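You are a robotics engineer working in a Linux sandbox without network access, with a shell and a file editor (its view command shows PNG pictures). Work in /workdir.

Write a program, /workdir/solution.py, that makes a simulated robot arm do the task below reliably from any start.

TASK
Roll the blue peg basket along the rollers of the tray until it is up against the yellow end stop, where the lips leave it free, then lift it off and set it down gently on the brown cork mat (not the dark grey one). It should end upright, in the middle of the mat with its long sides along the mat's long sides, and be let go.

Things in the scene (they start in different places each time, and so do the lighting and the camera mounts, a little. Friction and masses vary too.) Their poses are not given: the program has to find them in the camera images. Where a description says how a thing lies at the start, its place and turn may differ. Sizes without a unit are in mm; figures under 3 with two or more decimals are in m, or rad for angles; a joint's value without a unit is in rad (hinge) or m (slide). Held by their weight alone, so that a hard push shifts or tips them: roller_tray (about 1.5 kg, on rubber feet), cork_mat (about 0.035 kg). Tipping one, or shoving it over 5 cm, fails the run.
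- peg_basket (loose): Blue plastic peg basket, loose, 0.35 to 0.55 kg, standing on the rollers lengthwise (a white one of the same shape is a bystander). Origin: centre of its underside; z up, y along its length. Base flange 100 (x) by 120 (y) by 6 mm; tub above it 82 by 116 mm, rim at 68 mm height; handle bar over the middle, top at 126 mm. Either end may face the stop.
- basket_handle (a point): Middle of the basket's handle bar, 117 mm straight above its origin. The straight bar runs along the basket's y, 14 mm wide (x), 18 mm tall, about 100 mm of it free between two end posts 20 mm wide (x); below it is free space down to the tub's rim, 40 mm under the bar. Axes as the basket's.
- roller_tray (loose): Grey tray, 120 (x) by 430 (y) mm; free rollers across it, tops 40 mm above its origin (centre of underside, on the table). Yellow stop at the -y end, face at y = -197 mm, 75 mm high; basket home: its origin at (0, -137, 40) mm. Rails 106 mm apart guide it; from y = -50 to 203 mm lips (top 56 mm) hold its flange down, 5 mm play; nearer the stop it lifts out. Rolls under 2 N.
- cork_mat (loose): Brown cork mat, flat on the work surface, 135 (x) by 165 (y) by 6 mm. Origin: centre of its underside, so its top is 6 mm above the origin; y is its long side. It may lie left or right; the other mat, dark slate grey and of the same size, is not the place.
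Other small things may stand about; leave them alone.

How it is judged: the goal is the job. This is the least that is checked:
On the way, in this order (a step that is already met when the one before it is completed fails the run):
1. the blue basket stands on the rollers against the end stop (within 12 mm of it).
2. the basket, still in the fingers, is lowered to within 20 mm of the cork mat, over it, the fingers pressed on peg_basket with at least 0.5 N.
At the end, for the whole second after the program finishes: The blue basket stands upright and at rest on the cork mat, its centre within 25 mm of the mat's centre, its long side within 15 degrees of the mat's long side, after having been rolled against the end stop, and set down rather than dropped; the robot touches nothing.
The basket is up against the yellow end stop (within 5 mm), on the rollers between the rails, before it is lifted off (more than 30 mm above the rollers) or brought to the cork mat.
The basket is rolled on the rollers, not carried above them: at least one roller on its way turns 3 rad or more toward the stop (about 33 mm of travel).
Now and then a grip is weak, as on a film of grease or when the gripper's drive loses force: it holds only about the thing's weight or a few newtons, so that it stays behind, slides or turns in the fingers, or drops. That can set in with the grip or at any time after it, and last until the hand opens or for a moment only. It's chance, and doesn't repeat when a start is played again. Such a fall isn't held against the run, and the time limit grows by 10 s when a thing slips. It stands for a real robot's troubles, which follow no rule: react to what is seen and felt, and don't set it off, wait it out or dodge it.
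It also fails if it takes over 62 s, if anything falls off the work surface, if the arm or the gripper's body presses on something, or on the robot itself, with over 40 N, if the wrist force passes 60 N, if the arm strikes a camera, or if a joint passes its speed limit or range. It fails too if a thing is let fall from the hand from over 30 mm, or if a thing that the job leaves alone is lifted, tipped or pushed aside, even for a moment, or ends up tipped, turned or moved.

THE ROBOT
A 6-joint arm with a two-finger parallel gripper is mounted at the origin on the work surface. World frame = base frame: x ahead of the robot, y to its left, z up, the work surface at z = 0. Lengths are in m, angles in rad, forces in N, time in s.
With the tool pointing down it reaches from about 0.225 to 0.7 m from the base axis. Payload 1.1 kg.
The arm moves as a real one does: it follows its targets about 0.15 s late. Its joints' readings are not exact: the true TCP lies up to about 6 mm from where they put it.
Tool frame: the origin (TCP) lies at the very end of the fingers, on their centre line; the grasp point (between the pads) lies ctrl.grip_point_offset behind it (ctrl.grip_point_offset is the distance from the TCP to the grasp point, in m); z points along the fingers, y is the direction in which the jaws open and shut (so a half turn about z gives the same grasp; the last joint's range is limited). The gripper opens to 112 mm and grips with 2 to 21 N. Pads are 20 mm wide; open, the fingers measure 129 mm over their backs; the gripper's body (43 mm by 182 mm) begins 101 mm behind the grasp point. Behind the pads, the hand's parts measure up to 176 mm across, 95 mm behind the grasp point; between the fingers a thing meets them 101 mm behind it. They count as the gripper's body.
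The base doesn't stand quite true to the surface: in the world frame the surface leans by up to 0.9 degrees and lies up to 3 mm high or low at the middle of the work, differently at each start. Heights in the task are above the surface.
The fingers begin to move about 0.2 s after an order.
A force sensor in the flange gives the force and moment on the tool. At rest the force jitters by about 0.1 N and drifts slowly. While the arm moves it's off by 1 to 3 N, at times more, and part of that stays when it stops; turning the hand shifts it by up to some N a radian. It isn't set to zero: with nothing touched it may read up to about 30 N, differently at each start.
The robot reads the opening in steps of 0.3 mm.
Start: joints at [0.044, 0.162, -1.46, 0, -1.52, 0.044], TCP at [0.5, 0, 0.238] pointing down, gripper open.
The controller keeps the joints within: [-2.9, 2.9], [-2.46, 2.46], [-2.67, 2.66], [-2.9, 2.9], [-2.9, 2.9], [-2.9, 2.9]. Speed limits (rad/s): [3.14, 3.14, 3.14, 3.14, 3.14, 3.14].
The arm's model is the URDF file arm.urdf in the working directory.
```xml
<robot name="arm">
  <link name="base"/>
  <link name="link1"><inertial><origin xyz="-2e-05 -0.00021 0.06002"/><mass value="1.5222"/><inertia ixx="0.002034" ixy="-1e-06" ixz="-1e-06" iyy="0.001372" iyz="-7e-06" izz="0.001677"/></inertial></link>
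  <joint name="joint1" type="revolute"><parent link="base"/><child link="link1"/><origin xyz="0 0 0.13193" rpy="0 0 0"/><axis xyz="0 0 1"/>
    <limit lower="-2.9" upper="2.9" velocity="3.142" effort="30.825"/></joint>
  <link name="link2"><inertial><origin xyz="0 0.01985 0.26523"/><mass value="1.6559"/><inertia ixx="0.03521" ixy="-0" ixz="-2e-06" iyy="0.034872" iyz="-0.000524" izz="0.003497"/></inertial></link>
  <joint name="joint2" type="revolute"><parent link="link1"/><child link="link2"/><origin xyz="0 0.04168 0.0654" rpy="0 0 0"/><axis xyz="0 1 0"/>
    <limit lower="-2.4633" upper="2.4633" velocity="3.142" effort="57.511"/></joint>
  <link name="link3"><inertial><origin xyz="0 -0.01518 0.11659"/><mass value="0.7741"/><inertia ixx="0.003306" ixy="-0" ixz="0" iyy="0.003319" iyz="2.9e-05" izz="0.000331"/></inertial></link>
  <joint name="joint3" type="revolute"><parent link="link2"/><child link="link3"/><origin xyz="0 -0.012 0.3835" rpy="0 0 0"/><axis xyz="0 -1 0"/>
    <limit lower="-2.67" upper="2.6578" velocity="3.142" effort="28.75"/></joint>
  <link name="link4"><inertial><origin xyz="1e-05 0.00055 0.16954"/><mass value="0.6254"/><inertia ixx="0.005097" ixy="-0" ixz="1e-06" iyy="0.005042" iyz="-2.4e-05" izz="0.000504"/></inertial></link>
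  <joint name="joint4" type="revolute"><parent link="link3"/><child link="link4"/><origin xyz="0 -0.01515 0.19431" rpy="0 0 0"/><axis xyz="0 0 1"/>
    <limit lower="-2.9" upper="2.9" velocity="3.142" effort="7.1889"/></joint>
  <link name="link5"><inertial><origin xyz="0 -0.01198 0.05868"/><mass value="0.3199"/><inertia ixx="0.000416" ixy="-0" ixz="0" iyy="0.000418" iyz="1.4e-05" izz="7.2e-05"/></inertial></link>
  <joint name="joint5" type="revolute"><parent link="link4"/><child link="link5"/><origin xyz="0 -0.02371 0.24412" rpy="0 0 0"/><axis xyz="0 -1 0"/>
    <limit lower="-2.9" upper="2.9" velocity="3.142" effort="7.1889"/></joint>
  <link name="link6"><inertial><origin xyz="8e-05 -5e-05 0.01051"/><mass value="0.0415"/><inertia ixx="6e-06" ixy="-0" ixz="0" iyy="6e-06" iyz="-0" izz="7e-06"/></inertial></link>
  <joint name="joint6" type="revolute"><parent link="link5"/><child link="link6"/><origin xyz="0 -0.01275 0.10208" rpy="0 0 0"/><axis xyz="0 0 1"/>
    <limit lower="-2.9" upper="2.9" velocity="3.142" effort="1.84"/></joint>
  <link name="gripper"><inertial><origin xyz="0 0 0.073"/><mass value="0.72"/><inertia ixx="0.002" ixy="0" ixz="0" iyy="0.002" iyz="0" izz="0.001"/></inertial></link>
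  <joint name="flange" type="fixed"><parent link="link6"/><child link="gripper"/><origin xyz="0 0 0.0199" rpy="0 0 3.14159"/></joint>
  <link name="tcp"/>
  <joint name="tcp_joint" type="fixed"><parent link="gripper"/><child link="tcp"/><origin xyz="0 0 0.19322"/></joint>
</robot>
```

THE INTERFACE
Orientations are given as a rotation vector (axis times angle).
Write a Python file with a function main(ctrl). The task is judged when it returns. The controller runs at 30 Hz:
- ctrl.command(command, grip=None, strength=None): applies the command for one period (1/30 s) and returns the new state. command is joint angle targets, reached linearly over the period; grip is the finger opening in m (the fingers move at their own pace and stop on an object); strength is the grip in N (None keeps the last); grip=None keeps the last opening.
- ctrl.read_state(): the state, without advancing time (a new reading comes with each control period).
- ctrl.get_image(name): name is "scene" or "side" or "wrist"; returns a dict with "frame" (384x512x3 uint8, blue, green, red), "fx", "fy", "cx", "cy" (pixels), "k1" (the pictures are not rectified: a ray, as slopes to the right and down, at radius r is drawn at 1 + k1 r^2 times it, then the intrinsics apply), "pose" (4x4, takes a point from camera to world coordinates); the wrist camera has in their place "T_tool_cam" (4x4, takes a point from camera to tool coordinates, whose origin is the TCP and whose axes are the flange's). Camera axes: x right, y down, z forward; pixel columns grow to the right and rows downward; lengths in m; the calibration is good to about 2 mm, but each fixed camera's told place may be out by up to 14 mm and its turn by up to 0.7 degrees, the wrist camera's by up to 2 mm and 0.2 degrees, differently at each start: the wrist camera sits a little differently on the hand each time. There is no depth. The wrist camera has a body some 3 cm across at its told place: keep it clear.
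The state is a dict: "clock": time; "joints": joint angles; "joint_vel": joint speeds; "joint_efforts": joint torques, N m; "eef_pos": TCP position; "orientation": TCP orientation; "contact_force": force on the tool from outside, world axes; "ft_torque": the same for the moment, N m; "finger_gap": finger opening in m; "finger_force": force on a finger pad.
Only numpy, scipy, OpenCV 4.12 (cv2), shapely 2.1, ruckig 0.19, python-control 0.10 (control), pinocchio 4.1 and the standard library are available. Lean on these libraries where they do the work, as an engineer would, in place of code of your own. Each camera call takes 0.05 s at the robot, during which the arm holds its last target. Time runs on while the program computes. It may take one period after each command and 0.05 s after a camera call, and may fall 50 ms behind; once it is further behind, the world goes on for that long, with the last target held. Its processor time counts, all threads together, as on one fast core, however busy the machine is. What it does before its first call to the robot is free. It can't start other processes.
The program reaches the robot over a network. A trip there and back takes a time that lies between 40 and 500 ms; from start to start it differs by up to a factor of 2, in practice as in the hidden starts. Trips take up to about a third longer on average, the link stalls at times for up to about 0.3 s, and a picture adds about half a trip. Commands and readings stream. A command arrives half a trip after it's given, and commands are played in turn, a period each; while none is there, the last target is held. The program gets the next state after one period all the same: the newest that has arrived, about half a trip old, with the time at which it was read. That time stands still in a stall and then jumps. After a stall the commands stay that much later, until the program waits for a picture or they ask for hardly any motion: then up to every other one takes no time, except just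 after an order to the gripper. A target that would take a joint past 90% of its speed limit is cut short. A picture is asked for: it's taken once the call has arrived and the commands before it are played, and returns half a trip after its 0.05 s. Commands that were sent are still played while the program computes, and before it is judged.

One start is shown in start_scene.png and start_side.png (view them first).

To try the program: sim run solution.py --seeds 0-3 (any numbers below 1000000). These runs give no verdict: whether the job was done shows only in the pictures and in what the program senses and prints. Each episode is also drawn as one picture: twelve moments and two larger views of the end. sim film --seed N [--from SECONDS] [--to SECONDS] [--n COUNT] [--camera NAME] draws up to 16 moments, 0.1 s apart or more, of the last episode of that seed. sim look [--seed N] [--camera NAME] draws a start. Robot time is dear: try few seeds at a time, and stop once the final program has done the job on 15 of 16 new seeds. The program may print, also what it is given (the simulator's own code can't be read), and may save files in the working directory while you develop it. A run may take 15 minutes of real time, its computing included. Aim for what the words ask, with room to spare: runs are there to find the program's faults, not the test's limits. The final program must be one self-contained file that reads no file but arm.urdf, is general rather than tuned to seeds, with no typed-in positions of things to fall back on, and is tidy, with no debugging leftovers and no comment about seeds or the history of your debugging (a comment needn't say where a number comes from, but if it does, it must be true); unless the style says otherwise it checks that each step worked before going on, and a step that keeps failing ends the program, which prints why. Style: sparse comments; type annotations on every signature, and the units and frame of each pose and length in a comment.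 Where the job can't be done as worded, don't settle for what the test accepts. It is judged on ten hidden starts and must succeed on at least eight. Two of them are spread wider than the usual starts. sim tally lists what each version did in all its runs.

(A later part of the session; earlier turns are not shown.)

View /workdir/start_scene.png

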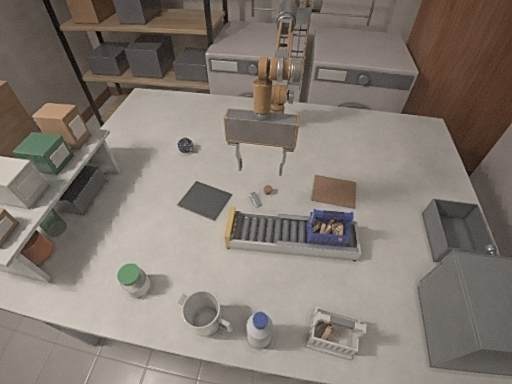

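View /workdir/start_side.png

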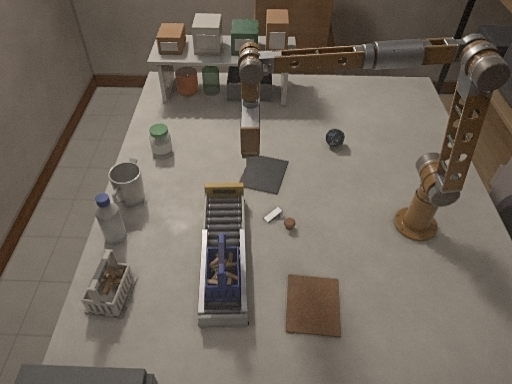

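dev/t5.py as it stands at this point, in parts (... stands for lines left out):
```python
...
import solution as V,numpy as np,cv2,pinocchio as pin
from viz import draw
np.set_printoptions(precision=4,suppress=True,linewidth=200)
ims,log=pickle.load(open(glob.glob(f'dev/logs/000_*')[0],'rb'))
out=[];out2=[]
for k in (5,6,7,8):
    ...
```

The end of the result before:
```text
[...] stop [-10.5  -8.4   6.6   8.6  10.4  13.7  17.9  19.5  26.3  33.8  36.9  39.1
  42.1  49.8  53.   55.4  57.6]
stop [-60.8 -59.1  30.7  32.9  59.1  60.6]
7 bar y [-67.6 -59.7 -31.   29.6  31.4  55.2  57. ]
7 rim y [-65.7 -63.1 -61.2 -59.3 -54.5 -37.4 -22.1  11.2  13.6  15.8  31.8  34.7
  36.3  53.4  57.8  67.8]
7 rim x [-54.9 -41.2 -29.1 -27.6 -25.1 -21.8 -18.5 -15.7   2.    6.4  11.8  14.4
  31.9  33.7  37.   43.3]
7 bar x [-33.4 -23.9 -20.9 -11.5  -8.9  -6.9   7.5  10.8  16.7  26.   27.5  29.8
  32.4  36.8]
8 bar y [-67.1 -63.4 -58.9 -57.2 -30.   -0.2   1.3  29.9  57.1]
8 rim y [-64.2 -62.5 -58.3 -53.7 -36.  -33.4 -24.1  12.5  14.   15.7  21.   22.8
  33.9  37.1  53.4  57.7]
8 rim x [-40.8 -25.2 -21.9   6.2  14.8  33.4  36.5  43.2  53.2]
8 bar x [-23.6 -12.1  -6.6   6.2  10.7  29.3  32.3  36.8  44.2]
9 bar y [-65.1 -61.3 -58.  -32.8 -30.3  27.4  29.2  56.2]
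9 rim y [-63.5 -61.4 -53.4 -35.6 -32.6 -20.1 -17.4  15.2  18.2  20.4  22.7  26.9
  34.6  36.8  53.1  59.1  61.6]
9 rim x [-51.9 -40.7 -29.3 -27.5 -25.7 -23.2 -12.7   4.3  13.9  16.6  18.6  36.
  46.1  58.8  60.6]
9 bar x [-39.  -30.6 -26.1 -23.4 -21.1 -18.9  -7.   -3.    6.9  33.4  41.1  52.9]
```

```bash
cd /workdir; cat > solution.py <<'E'
"""Roll the blue peg basket to the yellow stop, lift it off and set it down on the cork mat.

The fixed cameras find the things roughly and the wrist camera measures them. The fingertips push
the basket along the rollers until the stop is felt; then it is carried by its handle.

Lengths are in m, angles in rad, forces in N and times in s. Poses are 4x4 matrices.
"""

import itertools
from typing import Any, Callable, Iterator, NamedTuple, Sequence

import cv2
import numpy as np
import pinocchio as pin
import ruckig

Array = np.ndarray
UP = np.array([0.0, 0.0, 1.0])

# Sizes of the things, m.
ROLLER_TOP = 0.040
MAT_TOP = 0.006
STOP_TOP = 0.075
STOP_THICKNESS = 0.018
BASKET_HALF_LENGTH = 0.060
TUB_HALF_LENGTH = 0.058
RIM_HEIGHT = 0.068
HANDLE_HEIGHT = 0.117
HOME = np.array([0.0, STOP_THICKNESS / 2 + BASKET_HALF_LENGTH, ROLLER_TOP])  # basket origin, m, stop frame

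PERIOD = 1 / 30  # s
SEARCH_RANGE = (0.18, 0.90)  # m from the base axis
SHOULDER = np.array([0.0, 0.0, 0.197])  # m, world
WRIST_TO_TCP = 0.315  # m
WRIST_REACH = 0.808  # m from the shoulder, with the elbow still a little bent
PAD_HALF_WIDTH = 0.010  # m
OPEN_GAP = 0.112  # m
NARROW_GAP = 0.044  # m, so that the fingers pass either side of the handle and its posts
GRIP_FORCE = 21.0  # N
LOOK_HEIGHT = 0.23  # m, world, of the TCP
CARRY_HEIGHT = STOP_TOP + 0.015  # m, of the basket's lowest corner above the surface
# Tool axes in a thing's frame: fingers down, jaws along x, wrist camera on the -y side.
HAND_AXES = np.array([[0.0, -1.0, 0.0], [-1.0, 0.0, 0.0], [0.0, 0.0, -1.0]])


class TaskError(Exception):
    """A step failed for good."""


# ---------------------------------------------------------------- geometry


def pose(position: Array, yaw: float) -> Array:
    """Upright pose at position (m), turned by yaw (rad) about z, both in the parent frame."""
    T = np.eye(4)
    T[:3, :3] = pin.exp3(yaw * UP)
    T[:3, 3] = position
    return T


def apply(T: Array, points: Array) -> Array:
    """Points (m) taken from the frame of the pose T to its parent frame."""
    return points @ T[:3, :3].T + T[:3, 3]


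def shifted(T: Array, offset: Array) -> Array:
    """The world pose T moved by offset (m, world)."""
    return pose(offset, 0.0) @ T


def yaw_of(T: Array) -> float:
    """Heading (rad) of the pose's y axis, from the parent frame's y axis."""
    return float(np.arctan2(-T[0, 1], T[1, 1]))


def tilt_of(T: Array) -> float:
    """Angle (rad) between the z axes of the pose and its parent frame."""
    return float(np.arccos(np.clip(T[2, 2], -1.0, 1.0)))


def upright(T: Array) -> Array:
    """The world pose T (m) without its tilt."""
    return pose(T[:3, 3], yaw_of(T))


def heading(start: Array, end: Array) -> float:
    """Yaw (rad) whose y axis points from one world pose (m) to another."""
    x, y, _ = end[:3, 3] - start[:3, 3]
    return float(np.arctan2(-x, y))


def hand_at(T: Array, y: float, z: float) -> Array:
    """World pose of the tool with its TCP at (0, y, z) (m) in the frame of the world pose T."""
    local = np.eye(4)
    local[:3, :3] = HAND_AXES
    local[:3, 3] = (0.0, y, z)
    return T @ local


def wrist_turn(tool: Array) -> float:
    """Angle (rad) of the last joint for a downward tool pose (world, m)."""
    angle = np.arctan2(tool[1, 3], tool[0, 3]) - np.arctan2(tool[1, 0], tool[0, 0])
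    return float((angle + np.pi) % (2 * np.pi) - np.pi)


def reachable(tool: Array) -> Array:
    """The world tool pose (m), leaned about the TCP just enough to bring the wrist within reach."""
    tool = tool.copy()
    axis = np.cross(tool[:3, 3], UP)
    nudge = pin.exp3(0.002 * axis / np.linalg.norm(axis))
    for _ in range(250):
        if np.linalg.norm(tool[:3, 3] - WRIST_TO_TCP * tool[:3, 2] - SHOULDER) < WRIST_REACH:
            break
        tool[:3, :3] = nudge @ tool[:3, :3]
    return tool


def ray_spans(boxes: Array, eye: Array, points: Array) -> tuple[Array, Array]:
    """Where rays from eye (0) through points (1) enter and leave boxes, all in m in one frame."""
    rays = points - eye
    rays[np.abs(rays) < 1e-9] = 1e-9
    crossings = (boxes[:, :, None] - eye) / rays
    return crossings.min(axis=1).max(axis=-1), crossings.max(axis=1).min(axis=-1)


# ---------------------------------------------------------------- vision


class View:
    """A picture with its camera model; T is the camera's pose in the world frame (m).

    A wrist picture also has the world pose of the tool and the finger gap (m).
    """

    def __init__(self, image: dict[str, Any], tool: Array | None = None, gap: float = 0.0) -> None:
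        self.tool = tool
        self.T = np.array(image["pose"]) if tool is None else tool @ np.array(image["T_tool_cam"])
        inner, outer = gap / 2, gap / 2 + 0.018
        self.fingers = np.array([[(-0.011, inner, -0.1), (0.011, outer, 0.0)],
                                 [(-0.011, -outer, -0.1), (0.011, -inner, 0.0)]])  # boxes, m, tool frame
        self.focal = np.array([image["fx"], image["fy"]])
        self.centre = np.array([image["cx"], image["cy"]])
        self.k1 = image["k1"]
        frame = cv2.GaussianBlur(image["frame"], (0, 0), 0.7).astype(np.float32)
        # Most of each picture is the pale work surface, which serves as the white reference.
        white = np.maximum(np.median(frame[::8, ::8].reshape(-1, 3), axis=0), 1.0)
        self.bgr = frame / white
        self.hsv = cv2.cvtColor(self.bgr, cv2.COLOR_BGR2HSV)
        self.size = np.array(frame.shape[1::-1])

    def project(self, points: Array) -> Array:
        """Pixels of points given in the world frame (m)."""
        local = (points - self.T[:3, 3]) @ self.T[:3, :3]
        slopes = local[..., :2] / np.maximum(local[..., 2:], 1e-3)
        r2 = np.minimum(np.sum(slopes**2, axis=-1, keepdims=True), 2.0)
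        return slopes * (1 + self.k1 * r2) * self.focal + self.centre

    def on_plane(self, pixel: Array, height: float) -> Array:
        """World point (m) at which the pixel's ray reaches the given world height (m)."""
        drawn = (pixel - self.centre) / self.focal
        slopes = drawn
        for _ in range(5):
            slopes = drawn / (1 + self.k1 * slopes @ slopes)
        ray = self.T[:3, :3] @ np.append(slopes, 1.0)
        return self.T[:3, 3] + ray * (height - self.T[2, 3]) / min(ray[2], -1e-3)

    def shows(self, points: Array) -> Array:
        """Which world points (m) are in the picture and not behind a finger."""
        pixels = self.project(points)
        shown = np.all((pixels > 3) & (pixels < self.size - 4), axis=1)
        if self.tool is not None:
            to_tool = np.linalg.inv(self.tool)
            enter, leave = ray_spans(self.fingers, apply(to_tool, self.T[:3, 3]), apply(to_tool, points))
            shown &= ~np.any((enter < leave) & (enter < 1.0), axis=0)
        return shown


# Lighting and glare vary, so each colour is cut out in several ways and the shape decides.
def blue_masks(view: View) -> Iterator[Array]:
    for saturation in (0.12, 0.2, 0.4):
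        mask = cv2.inRange(view.hsv, (200, saturation, 0.1), (265, 1.0, 9.0))
        yield cv2.morphologyEx(mask, cv2.MORPH_CLOSE, np.ones((3, 3), np.uint8))


def yellow_masks(view: View) -> Iterator[Array]:
    for hue, saturation in itertools.product((26, 33, 39), (0.12, 0.22)):
        yield cv2.inRange(view.hsv, (hue, saturation, 0.2), (65, 1.0, 9.0))


def cork_masks(view: View) -> Iterator[Array]:
    for hue, saturation in ((30, 0.18), (36, 0.18), (44, 0.18), (44, 0.1)):
        mask = cv2.inRange(view.hsv, (10, saturation, 0.3), (hue, 1.0, 9.0))
        yield cv2.morphologyEx(mask, cv2.MORPH_OPEN, np.ones((3, 3), np.uint8))


class Shape:
    """A thing of one colour, as boxes (low and high corner, m, own frame).

    weights mix blue, green and red into a channel that is higher on the thing than around it.
    marks are lines on top faces (two ends, m, own frame) across which that channel falls towards
    the middle. Edges below edge_floor (m, own frame) are hidden by other things and not used.
    """

    def __init__(self, boxes: Sequence, masks: Callable[[View], Iterator[Array]],
                 weights: tuple[float, float, float], marks: Sequence = (), edge_floor: float = -1.0) -> None:
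        self.boxes = np.array(boxes)
        self.masks = masks
        self.weights = np.array(weights, np.float32)
        self.corners = np.array([corner for box in self.boxes for corner in itertools.product(*box.T)])
        self.middle = (self.corners.min(axis=0) + self.corners.max(axis=0)) / 2
        rows = []
        for index, box in enumerate(self.boxes):
            for along, sides in itertools.product(range(3), itertools.product((0, 1), repeat=2)):
                across = [axis for axis in range(3) if axis != along]
                normals = np.eye(3)[across] * (2 * np.array(sides)[:, None] - 1)
                for s in np.arange(box[0, along] + 0.004, box[1, along] - 0.003, 0.004):
                    point = np.full(3, s)
                    point[across] = box[sides, across]
                    if point[2] > edge_floor:
                        rows.append((point, np.eye(3)[along], normals, normals.sum(axis=0), index))
        for start, end in np.array(marks):
            length = np.linalg.norm(end - start)
            tangent = (end - start) / length
            inward = np.cross(UP, tangent)
            for point in np.linspace(start, end, max(round(length / 0.004), 10)):
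                rows.append((point, tangent, np.array([UP, UP]), -np.sign(inward @ point) * inward, -1))
        self.points, self.tangents, self.normals, self.outward, self.owner = map(np.array, zip(*rows))

    def edges_seen(self, eye: Array) -> Array:
        """Indices of the points on the outline, and of the marks in sight, from eye (m, own frame)."""
        facing = np.einsum("nij,nj->ni", self.normals, eye - self.points) > 0
        index = np.flatnonzero(np.where(self.owner < 0, facing[:, 0], facing[:, 0] != facing[:, 1]))
        points, owner = self.points[index], self.owner[index]
        enter, leave = ray_spans(self.boxes, eye, points)
        crossed = (enter < leave) & (np.arange(len(self.boxes))[:, None] != owner)
        # What lies behind does not matter for a mark, nor for the handle against the open tub.
        stands_out = (owner < 0) | (points[:, 2] > HANDLE_HEIGHT - 0.01)
        return index[~np.any(crossed & ((enter < 0.99) | ~stands_out), axis=0)]


def basket_shape(flange_half_width: float) -> Shape:
    """The basket, with as much of its flange's width (m, each side) as can be seen."""
    flange = [(-flange_half_width, -BASKET_HALF_LENGTH, 0.0), (flange_half_width, BASKET_HALF_LENGTH, 0.006)]
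    tub = [(-0.041, -TUB_HALF_LENGTH, 0.006), (0.041, TUB_HALF_LENGTH, RIM_HEIGHT)]
    bar = [(-0.007, -0.057, 0.108), (0.007, 0.057, 0.126)]
    posts = [[(-0.010, y, RIM_HEIGHT), (0.010, y + 0.008, 0.124)] for y in (-0.058, 0.050)]
    sleeve_ends = [[(-0.004, y, 0.126), (0.004, y, 0.126)] for y in (-0.030, 0.030)]
    inner_rim = [[(x, -0.05, RIM_HEIGHT), (x, 0.05, RIM_HEIGHT)] for x in (-0.0365, 0.0365)]
    inner_rim += [[(0.015 * side, y, RIM_HEIGHT), (0.033 * side, y, RIM_HEIGHT)]
                  for side in (-1, 1) for y in (-0.0535, 0.0535)]
    return Shape([flange, tub, bar, *posts], blue_masks, (1.0, -0.5, -0.5), sleeve_ends + inner_rim)


BASKET = basket_shape(0.050)
BASKET_UNDER_LIPS = basket_shape(0.042)
MAT = Shape([[(-0.0675, -0.0825, MAT_TOP - 1e-4), (0.0675, 0.0825, MAT_TOP)]], cork_masks, (-1.0, 0.0, 1.0))
# The stop's origin is on the surface below the middle of the plate; its y runs along the tray.
STOP = Shape([[(-0.060, -STOP_THICKNESS / 2, 0.035), (0.060, STOP_THICKNESS / 2, STOP_TOP)]],
             yellow_masks, (-1.0, 1.0, 0.0), edge_floor=0.05)


class Match(NamedTuple):
    T: Array  # pose of the thing, m, in the world frame unless said otherwise
    score: float  # 0 to 1


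def hull_centre(hull: Array) -> tuple[Array, float]:
    """Centroid (px) and area (px^2) of a convex polygon."""
    moments = cv2.moments(hull)
    area = max(moments["m00"], 1e-6)
    return np.array([moments["m10"], moments["m01"]]) / area, area


def search(view: View, shape: Shape, height: float, lean: Sequence[float] = (0.0, 0.0, 0.0)) -> list[Match]:
    """Poses at a world height (m) whose silhouette covers a patch of the shape's colour, best first.

    lean is the thing's tilt as a rotation vector (rad, own frame).
    """
    leaned = np.eye(4)
    leaned[:3, :3] = pin.exp3(np.array(lean))
    level = height + shape.middle[2]

    def silhouette(position: Array, yaw: float) -> Array:
        return cv2.convexHull(view.project(apply(pose(position, yaw) @ leaned, shape.corners)).astype(np.float32))

    matches = []
    for mask in shape.masks(view):
        for contour in cv2.findContours(mask, cv2.RETR_EXTERNAL, cv2.CHAIN_APPROX_SIMPLE)[0]:
            if cv2.contourArea(contour) < 40:
                continue
            hull = cv2.convexHull(contour).astype(np.float32)
            centre, area = hull_centre(hull)
            seen = view.on_plane(centre, level)
            start = np.append(seen[:2], height)
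            if not (SEARCH_RANGE[0] < np.linalg.norm(seen[:2]) < SEARCH_RANGE[1]
                    and 0.3 < area / hull_centre(silhouette(start, 0.0))[1] < 2.5):
                continue
            options = []
            for yaw in np.radians(np.arange(-90, 90, 10)):
                model = silhouette(start, yaw)
                model_centre, model_area = hull_centre(model)
                common = cv2.intersectConvexConvex(hull, model + (centre - model_centre).astype(np.float32))[0]
                options.append((common / (area + model_area - common), yaw, model_centre))
            score, yaw, model_centre = max(options, key=lambda option: option[0])
            matches.append(Match(pose(start + seen - view.on_plane(model_centre, level), yaw) @ leaned, score))
    return sorted(matches, key=lambda match: -match.score)


def edge_errors(view: View, channel: Array, shape: Shape, T: Array, radius: int) -> tuple[Array, Array, Array]:
    """Per edge point: Jacobian, distance (px) to a colour edge within radius (px), and if one is there.

    T is the shape's world pose (m); the Jacobian is for world shifts (m) and turns (rad) about its middle.
    """
    index = shape.edges_seen(apply(np.linalg.inv(T), view.T[:3, 3]))
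    index = index[view.shows(apply(T, shape.points[index]))]
    if not len(index):
        return np.zeros((0, 6)), np.zeros(0), np.zeros(0, bool)
    points = apply(T, shape.points[index])
    pixels = view.project(points)
    gradient = (view.project(points[:, None] + 1e-4 * np.eye(3)) - pixels[:, None]) / 1e-4
    tangent = np.einsum("ni,nij->nj", shape.tangents[index] @ T[:3, :3].T, gradient)
    outward = np.einsum("ni,nij->nj", shape.outward[index] @ T[:3, :3].T, gradient)
    normal = tangent[:, ::-1] * (1, -1) / (np.linalg.norm(tangent, axis=1, keepdims=True) + 1e-9)
    normal *= np.sign(np.sum(normal * outward, axis=1, keepdims=True))
    offsets = np.arange(-radius - 2, radius + 3)
    scan = (pixels[:, None] + offsets[:, None] * normal[:, None]).astype(np.float32)
    profile = cv2.remap(channel, scan, None, cv2.INTER_LINEAR, borderMode=cv2.BORDER_REPLICATE)
    drop = profile[:, :-2] - profile[:, 2:]
    offsets = offsets[2:-2]
    before, middle, after = drop[:, :-2], drop[:, 1:-1], drop[:, 2:]
    peaks = np.where((middle >= before) & (middle > after), middle, 0.0)
    best = np.arange(len(index)), np.argmax(peaks * (1 - 0.5 * (offsets / radius) ** 2), axis=1)
    found = peaks[best] > 0.02
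    curvature = np.minimum(before[best] - 2 * middle[best] + after[best], -1e-6)
    errors = np.where(found, offsets[best[1]] + 0.5 * (before[best] - after[best]) / curvature, 0.0)
    shift = np.einsum("nij,nj->ni", gradient, normal)
    return np.hstack([shift, np.cross(points - apply(T, shape.middle), shift)]), errors, found


def refine(view: View, shape: Shape, T: Array, height_sd: float = 0.005, tilt_sd: float = 0.01) -> Match:
    """Fit the shape's edges to the picture, from the world pose T (m).

    T's height and tilt are trusted to height_sd (m) and tilt_sd (rad). The score is the share of
    the shape's edges that lie on edges in the picture.
    """
    channel = view.bgr @ shape.weights
    prior = np.diag(1 / np.array([0.05, 0.05, height_sd, tilt_sd, tilt_sd, 0.5]) ** 2)
    T, moved, score = T.copy(), np.zeros(6), 0.0
    for radius in (12, 10, 8, 6, 4, 3, 3, 2, 2):
        J, errors, found = edge_errors(view, channel, shape, T, radius)
        if found.sum() < 20:
            return Match(T, 0.0)
        score = float(np.mean(found & (np.abs(errors) < 1.5)))
        step = np.zeros(6)
        for _ in range(3):
            weights = 0.3 * found / (1 + ((errors - J @ step) / (0.35 * radius)) ** 2)
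            step = np.linalg.solve(J.T * weights @ J + prior, J.T @ (weights * errors) - prior @ moved)
        moved += step
        pivot, turn = apply(T, shape.middle), pin.exp3(step[3:])
        T[:3, :3] = turn @ T[:3, :3]
        T[:3, 3] = pivot + turn @ (T[:3, 3] - pivot) + step[:3]
    return Match(T, score)


def measure(view: View, shape: Shape, T: Array) -> Match:
    """Best fit for an upright thing expected near the world pose T (m)."""
    near = [match.T for match in search(view, shape, T[2, 3]) if np.linalg.norm(match.T[:3, 3] - T[:3, 3]) < 0.08]
    return max((refine(view, shape, start) for start in [T, *near[:1]]), key=lambda match: match.score)


def measure_loose_basket(view: View) -> Match:
    """Best fit for a basket that may stand or lean anywhere in the picture."""
    stances = [(0.0, (0.0, 0.0, 0.0)), (ROLLER_TOP, (0.0, 0.0, 0.0))]  # world height (m), lean (rad)
    for angle, height in itertools.product((-0.6, -0.3, 0.3, 0.6), (0.025, 0.055)):
        stances += [(height, (angle, 0.0, 0.0)), (height, (0.0, angle, 0.0))]
    best = Match(np.eye(4), 0.0)
    for height, lean in stances:
        for start in search(view, BASKET, height, lean)[:1]:
            first = refine(view, BASKET, start.T, 0.02, 0.2)
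            best = max(best, refine(view, BASKET, first.T, 0.02, 0.2), key=lambda match: match.score)
        if best.score > 0.8:
            break
    return best


def agreed(views: list[View], name: str, shape: Shape, height: float,
           plausible: Callable[[Array], bool] = lambda T: True) -> Array:
    """The rough world pose (m), at a world height (m), that the views support best."""
    found = [[match for match in search(view, shape, height) if plausible(match.T)] for view in views]

    def support(match: Match) -> float:
        return 2 * match.score + sum(
            max((other.score for other in others if np.linalg.norm(other.T[:3, 3] - match.T[:3, 3]) < 0.04), default=0.0)
            for others in found)

    candidates = [match for matches in found for match in matches if match.score > 0.55]
    if not candidates:
        raise TaskError(f"the cameras do not show the {name}")
    return max(candidates, key=support).T


def survey(views: list[View]) -> tuple[Array, Array, Array]:
    """Rough world poses (m) of the basket, the stop and the cork mat."""
    basket = agreed(views, "basket", BASKET_UNDER_LIPS, ROLLER_TOP)

    def faces_basket(T: Array) -> bool:
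        x, y, _ = apply(np.linalg.inv(T), basket[:3, 3])
        return 0.05 < abs(y) < 0.40 and abs(x) < 0.4 * abs(y)

    stop = agreed(views, "stop", STOP, 0.0, faces_basket)
    yaw = heading(stop, basket)
    return pose(basket[:3, 3], yaw), pose(stop[:3, 3], yaw), agreed(views, "cork mat", MAT, 0.0)


# ---------------------------------------------------------------- motion


class Arm:
    """Straight-line motion of the TCP, the gripper, and the cameras."""

    def __init__(self, ctrl: Any) -> None:
        self.ctrl = ctrl
        self.model = pin.buildModelFromUrdf("arm.urdf")
        self.data = self.model.createData()
        self.tcp = self.model.getFrameId("tcp")
        self.state = ctrl.read_state()
        self.q = np.array(self.state["joints"])  # last target, rad
        self.gap = OPEN_GAP  # ordered finger opening, m
        self.forces = [np.array(self.state["contact_force"])]  # latest readings, N, world

    def forward(self, q: Array) -> Array:
        """World pose (m) of the tool at joint angles q (rad)."""
        pin.framesForwardKinematics(self.model, self.data, q)
        return self.data.oMf[self.tcp].homogeneous.copy()

    def inverse(self, tool: Array, q: Array) -> Array:
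        """Joint angles (rad) near q for the world pose tool (m)."""
        for _ in range(20):
            now = self.forward(q)
            error = np.append(tool[:3, 3] - now[:3, 3], pin.log3(tool[:3, :3] @ now[:3, :3].T))
            if np.linalg.norm(error) < 1e-5 and np.all(np.abs(q) < self.model.upperPositionLimit - 0.02):
                return q
            J = pin.computeFrameJacobian(self.model, self.data, q, self.tcp, pin.LOCAL_WORLD_ALIGNED)
            q = q + np.linalg.solve(J.T @ J + 1e-7 * np.eye(6), J.T @ error)
        raise TaskError(f"the arm cannot reach {np.round(tool[:3, 3], 3)}")

    def target(self) -> Array:
        """Ordered world pose of the tool (m)."""
        return self.forward(self.q)

    def measured(self) -> Array:
        """World pose of the tool (m) by the joint readings."""
        return self.forward(np.array(self.state["joints"]))

    def force(self, count: int = 3) -> Array:
        """Force on the tool (N, world axes, not zeroed), averaged over the last readings."""
        return np.mean(self.forces[-count:], axis=0)

    def arrived(self) -> bool:
        return bool(np.abs(self.state["joints"] - self.q).max() < 0.002)

    def step(self) -> None:
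        self.state = self.ctrl.command(self.q, grip=self.gap, strength=GRIP_FORCE)
        self.forces = self.forces[-9:] + [np.array(self.state["contact_force"])]

    def wait(self, seconds: float, until: Callable[[], bool] = lambda: False) -> bool:
        for _ in range(round(seconds / PERIOD)):
            self.step()
            if until():
                return True
        return False

    def settle(self) -> None:
        self.wait(1.5, lambda: self.arrived() and np.abs(self.state["joint_vel"]).max() < 0.01)

    def open_to(self, gap: float) -> None:
        """Set the finger opening (m) and wait for it."""
        self.gap = gap
        if not self.wait(2.5, lambda: abs(self.state["finger_gap"] - gap) < 0.003):
            raise TaskError("the fingers do not reach the ordered opening")

    def move(self, goal: Array, speed: float = 0.3, acceleration: float = 0.8,
             guard: Callable[[], bool] = lambda: False) -> bool:
        """Move straight to the world pose goal (m; m/s, m/s^2). False if the guard stopped it."""
        start, goal = self.target(), reachable(goal)
        travel = goal[:3, 3] - start[:3, 3]
        # The hand spins the way round that keeps the last joint in its range.
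        swing = np.arctan2(goal[1, 3], goal[0, 3]) - np.arctan2(start[1, 3], start[0, 3])
        spin = swing - (wrist_turn(goal) - wrist_turn(start))
        lean = pin.log3(pin.exp3(-spin * UP) @ goal[:3, :3] @ start[:3, :3].T)
        length = max(np.linalg.norm(travel), 0.2 * abs(spin) + WRIST_TO_TCP * np.linalg.norm(lean), 1e-4)
        request, profile = ruckig.InputParameter(1), ruckig.Trajectory(1)
        request.target_position = [length]
        request.max_velocity, request.max_acceleration = [speed], [acceleration]
        request.max_jerk = [6 * acceleration]
        ruckig.Ruckig(1).calculate(request, profile)
        for tick in range(1, int(np.ceil(profile.duration / PERIOD)) + 1):
            s = profile.at_time(min(tick * PERIOD, profile.duration))[0][0] / length
            tool = pose(start[:3, 3] + s * travel, s * spin)
            tool[:3, :3] = tool[:3, :3] @ pin.exp3(s * lean) @ start[:3, :3]
            self.q = self.inverse(tool, self.q)
            self.step()
            if guard():
                return False
        return True

    def move_by(self, offset: Array, speed: float = 0.3) -> None:
        """Shift the tool by offset (m, world) at speed (m/s)."""
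        self.move(shifted(self.target(), offset), speed)

    def probe(self, goal: Array, speed: float, limit: float, rest: Array | None = None) -> bool:
        """Move to the world pose goal (m) at speed (m/s); stop, True, if resisted with over limit (N).

        rest is the force reading (N, world) that counts as zero, by default the present one.
        """
        direction = goal[:3, 3] - self.target()[:3, 3]
        direction /= np.linalg.norm(direction) + 1e-9
        zero = self.force(5) if rest is None else rest

        def resisted() -> bool:
            return (zero - self.force()) @ direction > limit

        if self.move(goal, speed, 0.5, resisted):
            self.wait(1.0, lambda: resisted() or self.arrived())
            if not resisted():
                return False
        # The target leads the arm; take it back to where the contact was felt.
        self.move(self.measured(), 0.1, 3.0)
        return True

    def look(self, camera: str = "wrist") -> View:
        if camera != "wrist":
            return View(self.ctrl.get_image(camera))
        self.settle()
        image = self.ctrl.get_image(camera)
        self.state = self.ctrl.read_state()
        return View(image, self.measured(), self.state["finger_gap"])


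# ---------------------------------------------------------------- the task


class Job:
    """The steps of the task. basket, stop and mat are the latest world poses (m) of those things."""

    def __init__(self, ctrl: Any) -> None:
        self.arm = Arm(ctrl)
        self.grasp_height = HANDLE_HEIGHT - ctrl.grip_point_offset - 0.002  # m, of the TCP in the basket's frame
        try:
            self.basket, self.stop, self.mat = survey([self.arm.look("scene"), self.arm.look("side")])
        except TaskError:
            self.arm.move_by(0.15 * UP)
            self.basket, self.stop, self.mat = survey([self.arm.look(name) for name in ("wrist", "scene", "side")])

    def report(self, text: str) -> None:
        print(f"{self.arm.state['clock']:5.1f} s: {text}")

    def facing(self, T: Array) -> Array:
        """The world pose T (m) or its half-turned twin: the one like the tray's, if the last joint allows."""
        twins = sorted([T, T @ pose(np.zeros(3), np.pi)], key=lambda twin: -twin[:3, 1] @ self.stop[:3, 1])
        return twins[0] if abs(wrist_turn(hand_at(twins[0], 0.0, 0.0))) < 2.7 else twins[1]

    def hover(self, T: Array, y: float) -> View:
        """Wrist picture from above the world pose T (m), with the TCP y (m) along its y axis."""
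        self.arm.gap = OPEN_GAP
        self.arm.move(hand_at(upright(self.facing(T)), y, LOOK_HEIGHT - T[2, 3]))
        return self.arm.look()

    def inspect(self, name: str, T: Array, y: float, fit: Callable[[View], Match]) -> tuple[Array, View]:
        """World pose (m) of a thing near the world pose T, from a hover y (m) along T's y axis."""
        for retreat in (0.0, 0.03, -0.03):
            view = self.hover(T, y + retreat)
            match = fit(view)
            self.report(f"{name} at {np.round(match.T[:3, 3], 4)} m, tilt {np.degrees(tilt_of(match.T)):.1f} deg, "
                        f"fit {match.score:.2f}")
            if match.score > 0.6:
                return self.facing(match.T), view
        raise TaskError(f"the wrist camera cannot make out the {name}; it may be hidden or tipped over")

    def measure_scene(self) -> None:
        self.mat = upright(self.inspect("mat", self.mat, 0.06, lambda view: measure(view, MAT, self.mat))[0])
        self.stop = upright(self.inspect("stop", self.stop, 0.06, lambda view: measure(view, STOP, self.stop))[0])
        self.basket = self.inspect("basket", self.basket, 0.0,
                                   lambda view: measure(view, BASKET_UNDER_LIPS, self.basket))[0]
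        if self.from_home()[1] > 0.08:
            self.stop = pose(self.stop[:3, 3], heading(self.stop, self.basket))

    def measure_basket(self) -> None:
        """Measure the basket near its last pose, and with it the stop or the mat if it stands by them."""

        def fit(view: View) -> Match:
            match = measure(view, BASKET, upright(self.basket))
            return match if match.score > 0.7 else max(match, measure_loose_basket(view), key=lambda m: m.score)

        self.basket, view = self.inspect("basket", self.basket, 0.0, fit)
        if np.linalg.norm(self.from_home()[:2]) < 0.05:
            stop = refine(view, STOP, self.stop, 0.002, 0.005)
            if stop.score > 0.6:
                self.stop = pose(stop.T[:3, 3], yaw_of(self.stop))
        elif np.linalg.norm(self.basket[:2, 3] - self.mat[:2, 3]) < 0.15:
            mat = refine(view, MAT, self.mat, 0.002, 0.005)
            if mat.score > 0.6:
                self.mat = upright(mat.T)

    def from_home(self) -> Array:
        """The basket's offset (m, tray axes) from its place against the stop."""
        return apply(np.linalg.inv(self.stop), self.basket[:3, 3]) - HOME

    def short_of_stop(self) -> bool:
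        """Whether the basket stands on the rollers with a gap to the stop."""
        x, y, z = self.from_home()
        return abs(x) < 0.012 and 0.003 < y < 0.3 and abs(z) < 0.010 and tilt_of(self.basket) < 0.06

    def push(self) -> bool:
        """Push the basket low on its end wall, so that it rests on the rollers. True if the stop was felt."""
        arm = self.arm
        start, home = pose(self.basket[:3, 3], yaw_of(self.stop)), self.stop @ pose(HOME, 0.0)
        # TCP in the basket's frame, m: y when touching the wall, z to push and z to clear the handle.
        touch, low, high = TUB_HALF_LENGTH + PAD_HALF_WIDTH, RIM_HEIGHT - 0.018, HANDLE_HEIGHT + 0.035
        arm.gap = NARROW_GAP
        arm.move(hand_at(start, touch + 0.012, high))
        arm.open_to(NARROW_GAP)
        felt = False
        if not (arm.probe(hand_at(start, touch + 0.012, low), 0.12, 8.0)
                or arm.probe(hand_at(start, touch - 0.002, low), 0.03, 8.0)
                or arm.probe(hand_at(home, touch + 0.008, low), 0.09, 8.0)):
            arm.wait(0.2)
            felt = arm.probe(hand_at(home, touch - 0.012, low), 0.008, 3.0)
        pushed = apply(np.linalg.inv(start), arm.target()[:3, 3])[1] - touch
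        self.basket = shifted(start, min(pushed, 0.0) * start[:3, 1])
        arm.move_by(0.008 * start[:3, 1], 0.05)
        arm.move_by((high - low) * UP)
        return felt

    def roll_to_stop(self) -> None:
        for _ in range(3):
            felt = self.push()
            self.measure_basket()
            gap = self.from_home()[1]
            self.report(f"stop {'felt' if felt else 'not felt'}, gap {1000 * gap:.1f} mm")
            if gap < (0.003 if felt else 0.0015):
                return
        raise TaskError("the basket does not come up against the stop")

    def has_bar(self) -> bool:
        return 0.008 < self.arm.state["finger_gap"] < 0.024

    def in_hand(self, expected: Array) -> Match:
        """The basket's pose in the tool frame (m), fitted from the expected one."""
        view = self.arm.look()
        starts = (shifted(view.tool @ expected, -sag * UP) for sag in (0.0, 0.012))
        match = max((refine(view, BASKET, start, 0.02, 0.2) for start in starts), key=lambda m: m.score)
        return Match(np.linalg.inv(view.tool) @ match.T, match.score)

    def pick(self) -> Array | None:
        """Grip the handle and lift a little. The basket's pose in the tool frame (m), or None if that failed."""
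        arm = self.arm
        basket = self.basket if tilt_of(self.basket) > 0.06 else upright(self.basket)
        arm.gap = NARROW_GAP
        arm.move(hand_at(basket, 0.0, self.grasp_height + 0.04))
        arm.open_to(NARROW_GAP)
        if arm.probe(hand_at(basket, 0.0, self.grasp_height), 0.08, 8.0):
            self.report("something is in the way of the fingers")
            return None
        grasp, empty = arm.target(), arm.force(5)
        arm.gap = 0.0
        if not (arm.wait(1.5, lambda: arm.state["finger_force"] > 0.7 * GRIP_FORCE) and self.has_bar()):
            self.report("no firm grip on the handle")
            return None
        jammed = arm.probe(shifted(grasp, 0.012 * UP), 0.04, 14.0, empty)
        expected = np.linalg.inv(grasp) @ basket
        held = self.in_hand(expected)
        seen = held.score > 0.6
        sag = apply(held.T, HANDLE_HEIGHT * UP)[2] - apply(expected, HANDLE_HEIGHT * UP)[2] if seen else 0.0
        weight = (empty - arm.force(5))[2]
        self.report(f"lifted: weight {weight:.1f} N, sag {1000 * sag:.1f} mm, fit {held.score:.2f}")
        if jammed or not self.has_bar() or sag > 0.006 or weight < (1.0 if seen else 2.0):
            self.report("the basket jams" if jammed else "the basket does not come along")
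            arm.probe(grasp, 0.03, 8.0)
            return None
        return held.T if seen else expected

    def above_mat(self, held: Array, height: float) -> Array:
        """World tool pose that has the basket (pose held, tool frame) height (m) above the mat's middle."""
        return shifted(self.facing(self.mat), (MAT_TOP + height) * UP) @ np.linalg.inv(held)

    def carry(self, held: Array) -> bool:
        """Bring the basket (pose held, m, tool frame) just above the mat. False if it was lost."""
        arm = self.arm
        basket = arm.target() @ held
        far = np.linalg.norm(basket[:2, 3] - self.mat[:2, 3]) > 0.03
        level = max(self.stop[2, 3], self.mat[2, 3]) + CARRY_HEIGHT if far else self.mat[2, 3] + 0.035
        rise = max(level - apply(basket, BASKET.corners)[:, 2].min(), 0.0)
        hanging = arm.force(5)

        def trouble() -> bool:
            return not self.has_bar() or np.linalg.norm(arm.force() - hanging) > 15.0

        for goal, speed in ((shifted(arm.target(), rise * UP), 0.15),
                            (self.above_mat(held, level - self.mat[2, 3] - MAT_TOP), 0.3)):
            if not arm.move(goal, speed, 0.6, trouble):
                arm.settle()
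                if not self.has_bar():
                    return False
                arm.move_by(0.03 * UP, 0.05)
                arm.move(shifted(goal, 0.03 * UP), 0.1)
        arm.probe(self.above_mat(held, 0.018), 0.12, 6.0, hanging)
        return self.has_bar()

    def set_down(self, held: Array) -> bool:
        """Lower the basket (pose held, m, tool frame) until the mat bears it. False if it was lost."""
        arm = self.arm
        now = self.in_hand(held)
        change = np.linalg.inv(held) @ now.T
        self.report(f"in hand: {np.round(1000 * change[:3, 3], 1)} mm, {np.degrees(tilt_of(change)):.1f} deg, fit {now.score:.2f}")
        if self.has_bar() and now.score > 0.6 and (tilt_of(change) > 0.04 or np.linalg.norm(change[:3, 3]) > 0.005):
            self.report("the basket has shifted in the fingers; levelling it")
            held = now.T
            arm.move(self.above_mat(held, 0.015), 0.1)
            arm.settle()
        hanging = arm.force(5)
        for _ in range(3):
            if not self.has_bar():
                return False
            touched = arm.probe(self.above_mat(held, -0.015), 0.014, 2.5, hanging)
            arm.settle()
            if not touched or (arm.force(5) - hanging)[2] > 2.0:
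                break
        self.report(f"landed {touched} at {1000 * ((arm.target() @ held)[2, 3] - self.mat[2, 3] - MAT_TOP):.1f} mm, {(arm.force(5) - hanging)[2]:.1f} N")
        return self.has_bar()

    def let_go(self) -> None:
        arm = self.arm
        arm.settle()
        arm.open_to(NARROW_GAP)
        arm.move_by(-0.04 * arm.target()[:3, 2], 0.15)

    def find_fallen_basket(self) -> None:
        arm = self.arm
        arm.open_to(NARROW_GAP)
        arm.move_by(max(LOOK_HEIGHT + 0.03 - arm.target()[2, 3], 0.0) * UP)
        arm.open_to(OPEN_GAP)
        views = [arm.look(name) for name in ("wrist", "scene", "side")]
        match = measure_loose_basket(views[0])
        self.basket = match.T if match.score > 0.6 else agreed(views, "basket", BASKET, 0.0)

    def on_mat(self) -> bool:
        offset = np.linalg.inv(self.mat) @ self.basket
        miss, turn = np.linalg.norm(offset[:2, 3]), np.arcsin(abs(np.sin(yaw_of(offset))))
        self.report(f"basket {1000 * miss:.1f} mm and {np.degrees(turn):.1f} deg from the mat's middle and axis")
        return miss < 0.012 and turn < 0.12 and tilt_of(offset) < 0.06

    def run(self) -> None:
        self.measure_scene()
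        self.roll_to_stop()
        for _ in range(5):
            if self.short_of_stop():
                self.roll_to_stop()
            held = self.pick()
            placed = held is not None and self.carry(held) and self.set_down(held)
            if held is not None and not placed:
                self.report("the basket slipped from the fingers")
                self.find_fallen_basket()
            else:
                self.let_go()
                if placed:
                    self.basket = shifted(self.mat, MAT_TOP * UP)
            self.measure_basket()
            if placed and self.on_mat():
                self.report("done")
                return
        raise TaskError("the basket could not be set down on the mat in five tries")


def main(ctrl: Any) -> None:
    try:
        Job(ctrl).run()
    except TaskError as error:
        print(f"Gave up: {error}")
E
sed -i 's/sh.outline(/sh.edges_seen(/' dev/viz.py
cat > dev/t5.py <<'E'
import sys,pickle,glob,time;sys.path.insert(0,'.');sys.path.insert(0,'dev')
import solution as V,numpy as np,cv2,pinocchio as pin
from viz import draw
np.set_printoptions(precision=4,suppress=True,linewidth=200)
ims,log=pickle.load(open(glob.glob(f'dev/logs/000_*')[0],'rb'))
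out=[]
for k in (4,5,6,7,8,9):
    n,i,s=ims[k];T=np.eye(4);T[:3,:3]=pin.exp3(np.array(s['orientation']));T[:3,3]=s['eef_pos'];v=V.View(i,T,s['finger_gap'])
    B=T@np.linalg.inv(V.hand_at(np.eye(4),0,{4:.191,5:.193,9:.229}.get(k,.1035)))
    for dz in (0,.008,-.008):
      r=V.refine(v,V.BASKET if k>4 else V.BASKET_UNDER_LIPS,V.shifted(B,dz*V.UP),.02,.2);L=np.linalg.inv(B)@r.T;print(k,r.T[:3,3],V.apply(L,.117*V.UP),np.degrees(pin.log3(L[:3,:3])),r.score)
    t=time.process_time();m=V.measure_loose_basket(v);print('   loose',m.T[:3,3],m.score,time.process_time()-t)
    out.append(draw(V,i['frame'],v,[(V.BASKET,r.T)],4)[380:1400,800:1440])
cv2.imwrite('dev/a.png',np.hstack([out[1],out[2],out[5]]))
E
python3 dev/t5.py
```

View /workdir/dev/a.png

```text
4 [0.6307 0.107  0.0378] [-0.0046 -0.0023  0.1158] [ 0.1257 -0.6738 -1.0282] 0.8627450980392157
4 [0.6307 0.107  0.0379] [-0.0046 -0.0023  0.1159] [ 0.1236 -0.6598 -1.0339] 0.869281045751634
4 [0.6307 0.107  0.0378] [-0.0046 -0.0023  0.1158] [ 0.126  -0.6613 -1.0345] 0.8688524590163934
   loose [0.6305 0.1069 0.0376] 0.760797342192691 0.48370374299999985
5 [ 0.6335 -0.0965  0.0369] [-0.0015  0.0006  0.1171] [ 0.3322 -0.806  -0.5917] 0.8382838283828383
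5 [ 0.6335 -0.0965  0.0369] [-0.0015  0.0006  0.1171] [ 0.3294 -0.8082 -0.5872] 0.834983498349835
5 [ 0.6335 -0.0965  0.0368] [-0.0015  0.0006  0.117 ] [ 0.3294 -0.8243 -0.5744] 0.8382838283828383
   loose [ 0.6335 -0.0965  0.0369] 0.8382838283828383 0.0271030000000001
6 [ 0.6331 -0.0959  0.0374] [-0.0006 -0.0031  0.1191] [ 0.8745 -0.4606  0.0808] 0.8106796116504854
6 [ 0.6331 -0.0959  0.0374] [-0.0006 -0.0031  0.1191] [ 0.8778 -0.46    0.0765] 0.8106796116504854
6 [ 0.6331 -0.0959  0.0374] [-0.0006 -0.0031  0.1191] [ 0.8705 -0.4616  0.0746] 0.8155339805825242
   loose [ 0.6331 -0.0959  0.0374] 0.8155339805825242 0.02396709499999994
7 [ 0.6325 -0.0968  0.0493] [-0.0006 -0.0033  0.1194] [ 0.4895 -0.2901  0.164 ] 0.8203883495145631
7 [ 0.6325 -0.0968  0.0493] [-0.0006 -0.0033  0.1194] [ 0.4888 -0.2935  0.1737] 0.8155339805825242
7 [ 0.6325 -0.0968  0.0493] [-0.0006 -0.0033  0.1194] [ 0.4879 -0.2957  0.1638] 0.8203883495145631
   loose [ 0.6325 -0.0968  0.0493] 0.8155339805825242 0.024777719999999892
8 [ 0.4672 -0.1548  0.0175] [-0.0004 -0.0033  0.1194] [ 0.0363 -0.2736  0.3557] 0.8398058252427184
8 [ 0.4672 -0.1548  0.0175] [-0.0004 -0.0033  0.1194] [ 0.0372 -0.2735  0.3533] 0.8398058252427184
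8 [ 0.4672 -0.1548  0.0175] [-0.0004 -0.0033  0.1194] [ 0.0339 -0.2753  0.3477] 0.8398058252427184
   loose [ 0.4672 -0.1548  0.0175] 0.8398058252427184 0.02532077900000007
9 [ 0.4675 -0.155  -0.    ] [-0.0002 -0.0025  0.1163] [-0.1147 -0.8566  0.0222] 0.8807947019867549
9 [ 0.4675 -0.155   0.0001] [-0.0002 -0.0025  0.1163] [-0.1089 -0.8578 -0.0065] 0.8874172185430463
9 [ 0.4676 -0.155  -0.0001] [-0.0002 -0.0025  0.1162] [-0.1237 -0.8775  0.0159] 0.8841059602649006
   loose [ 0.4675 -0.155  -0.    ] 0.8807947019867549 0.02656024800000001
```

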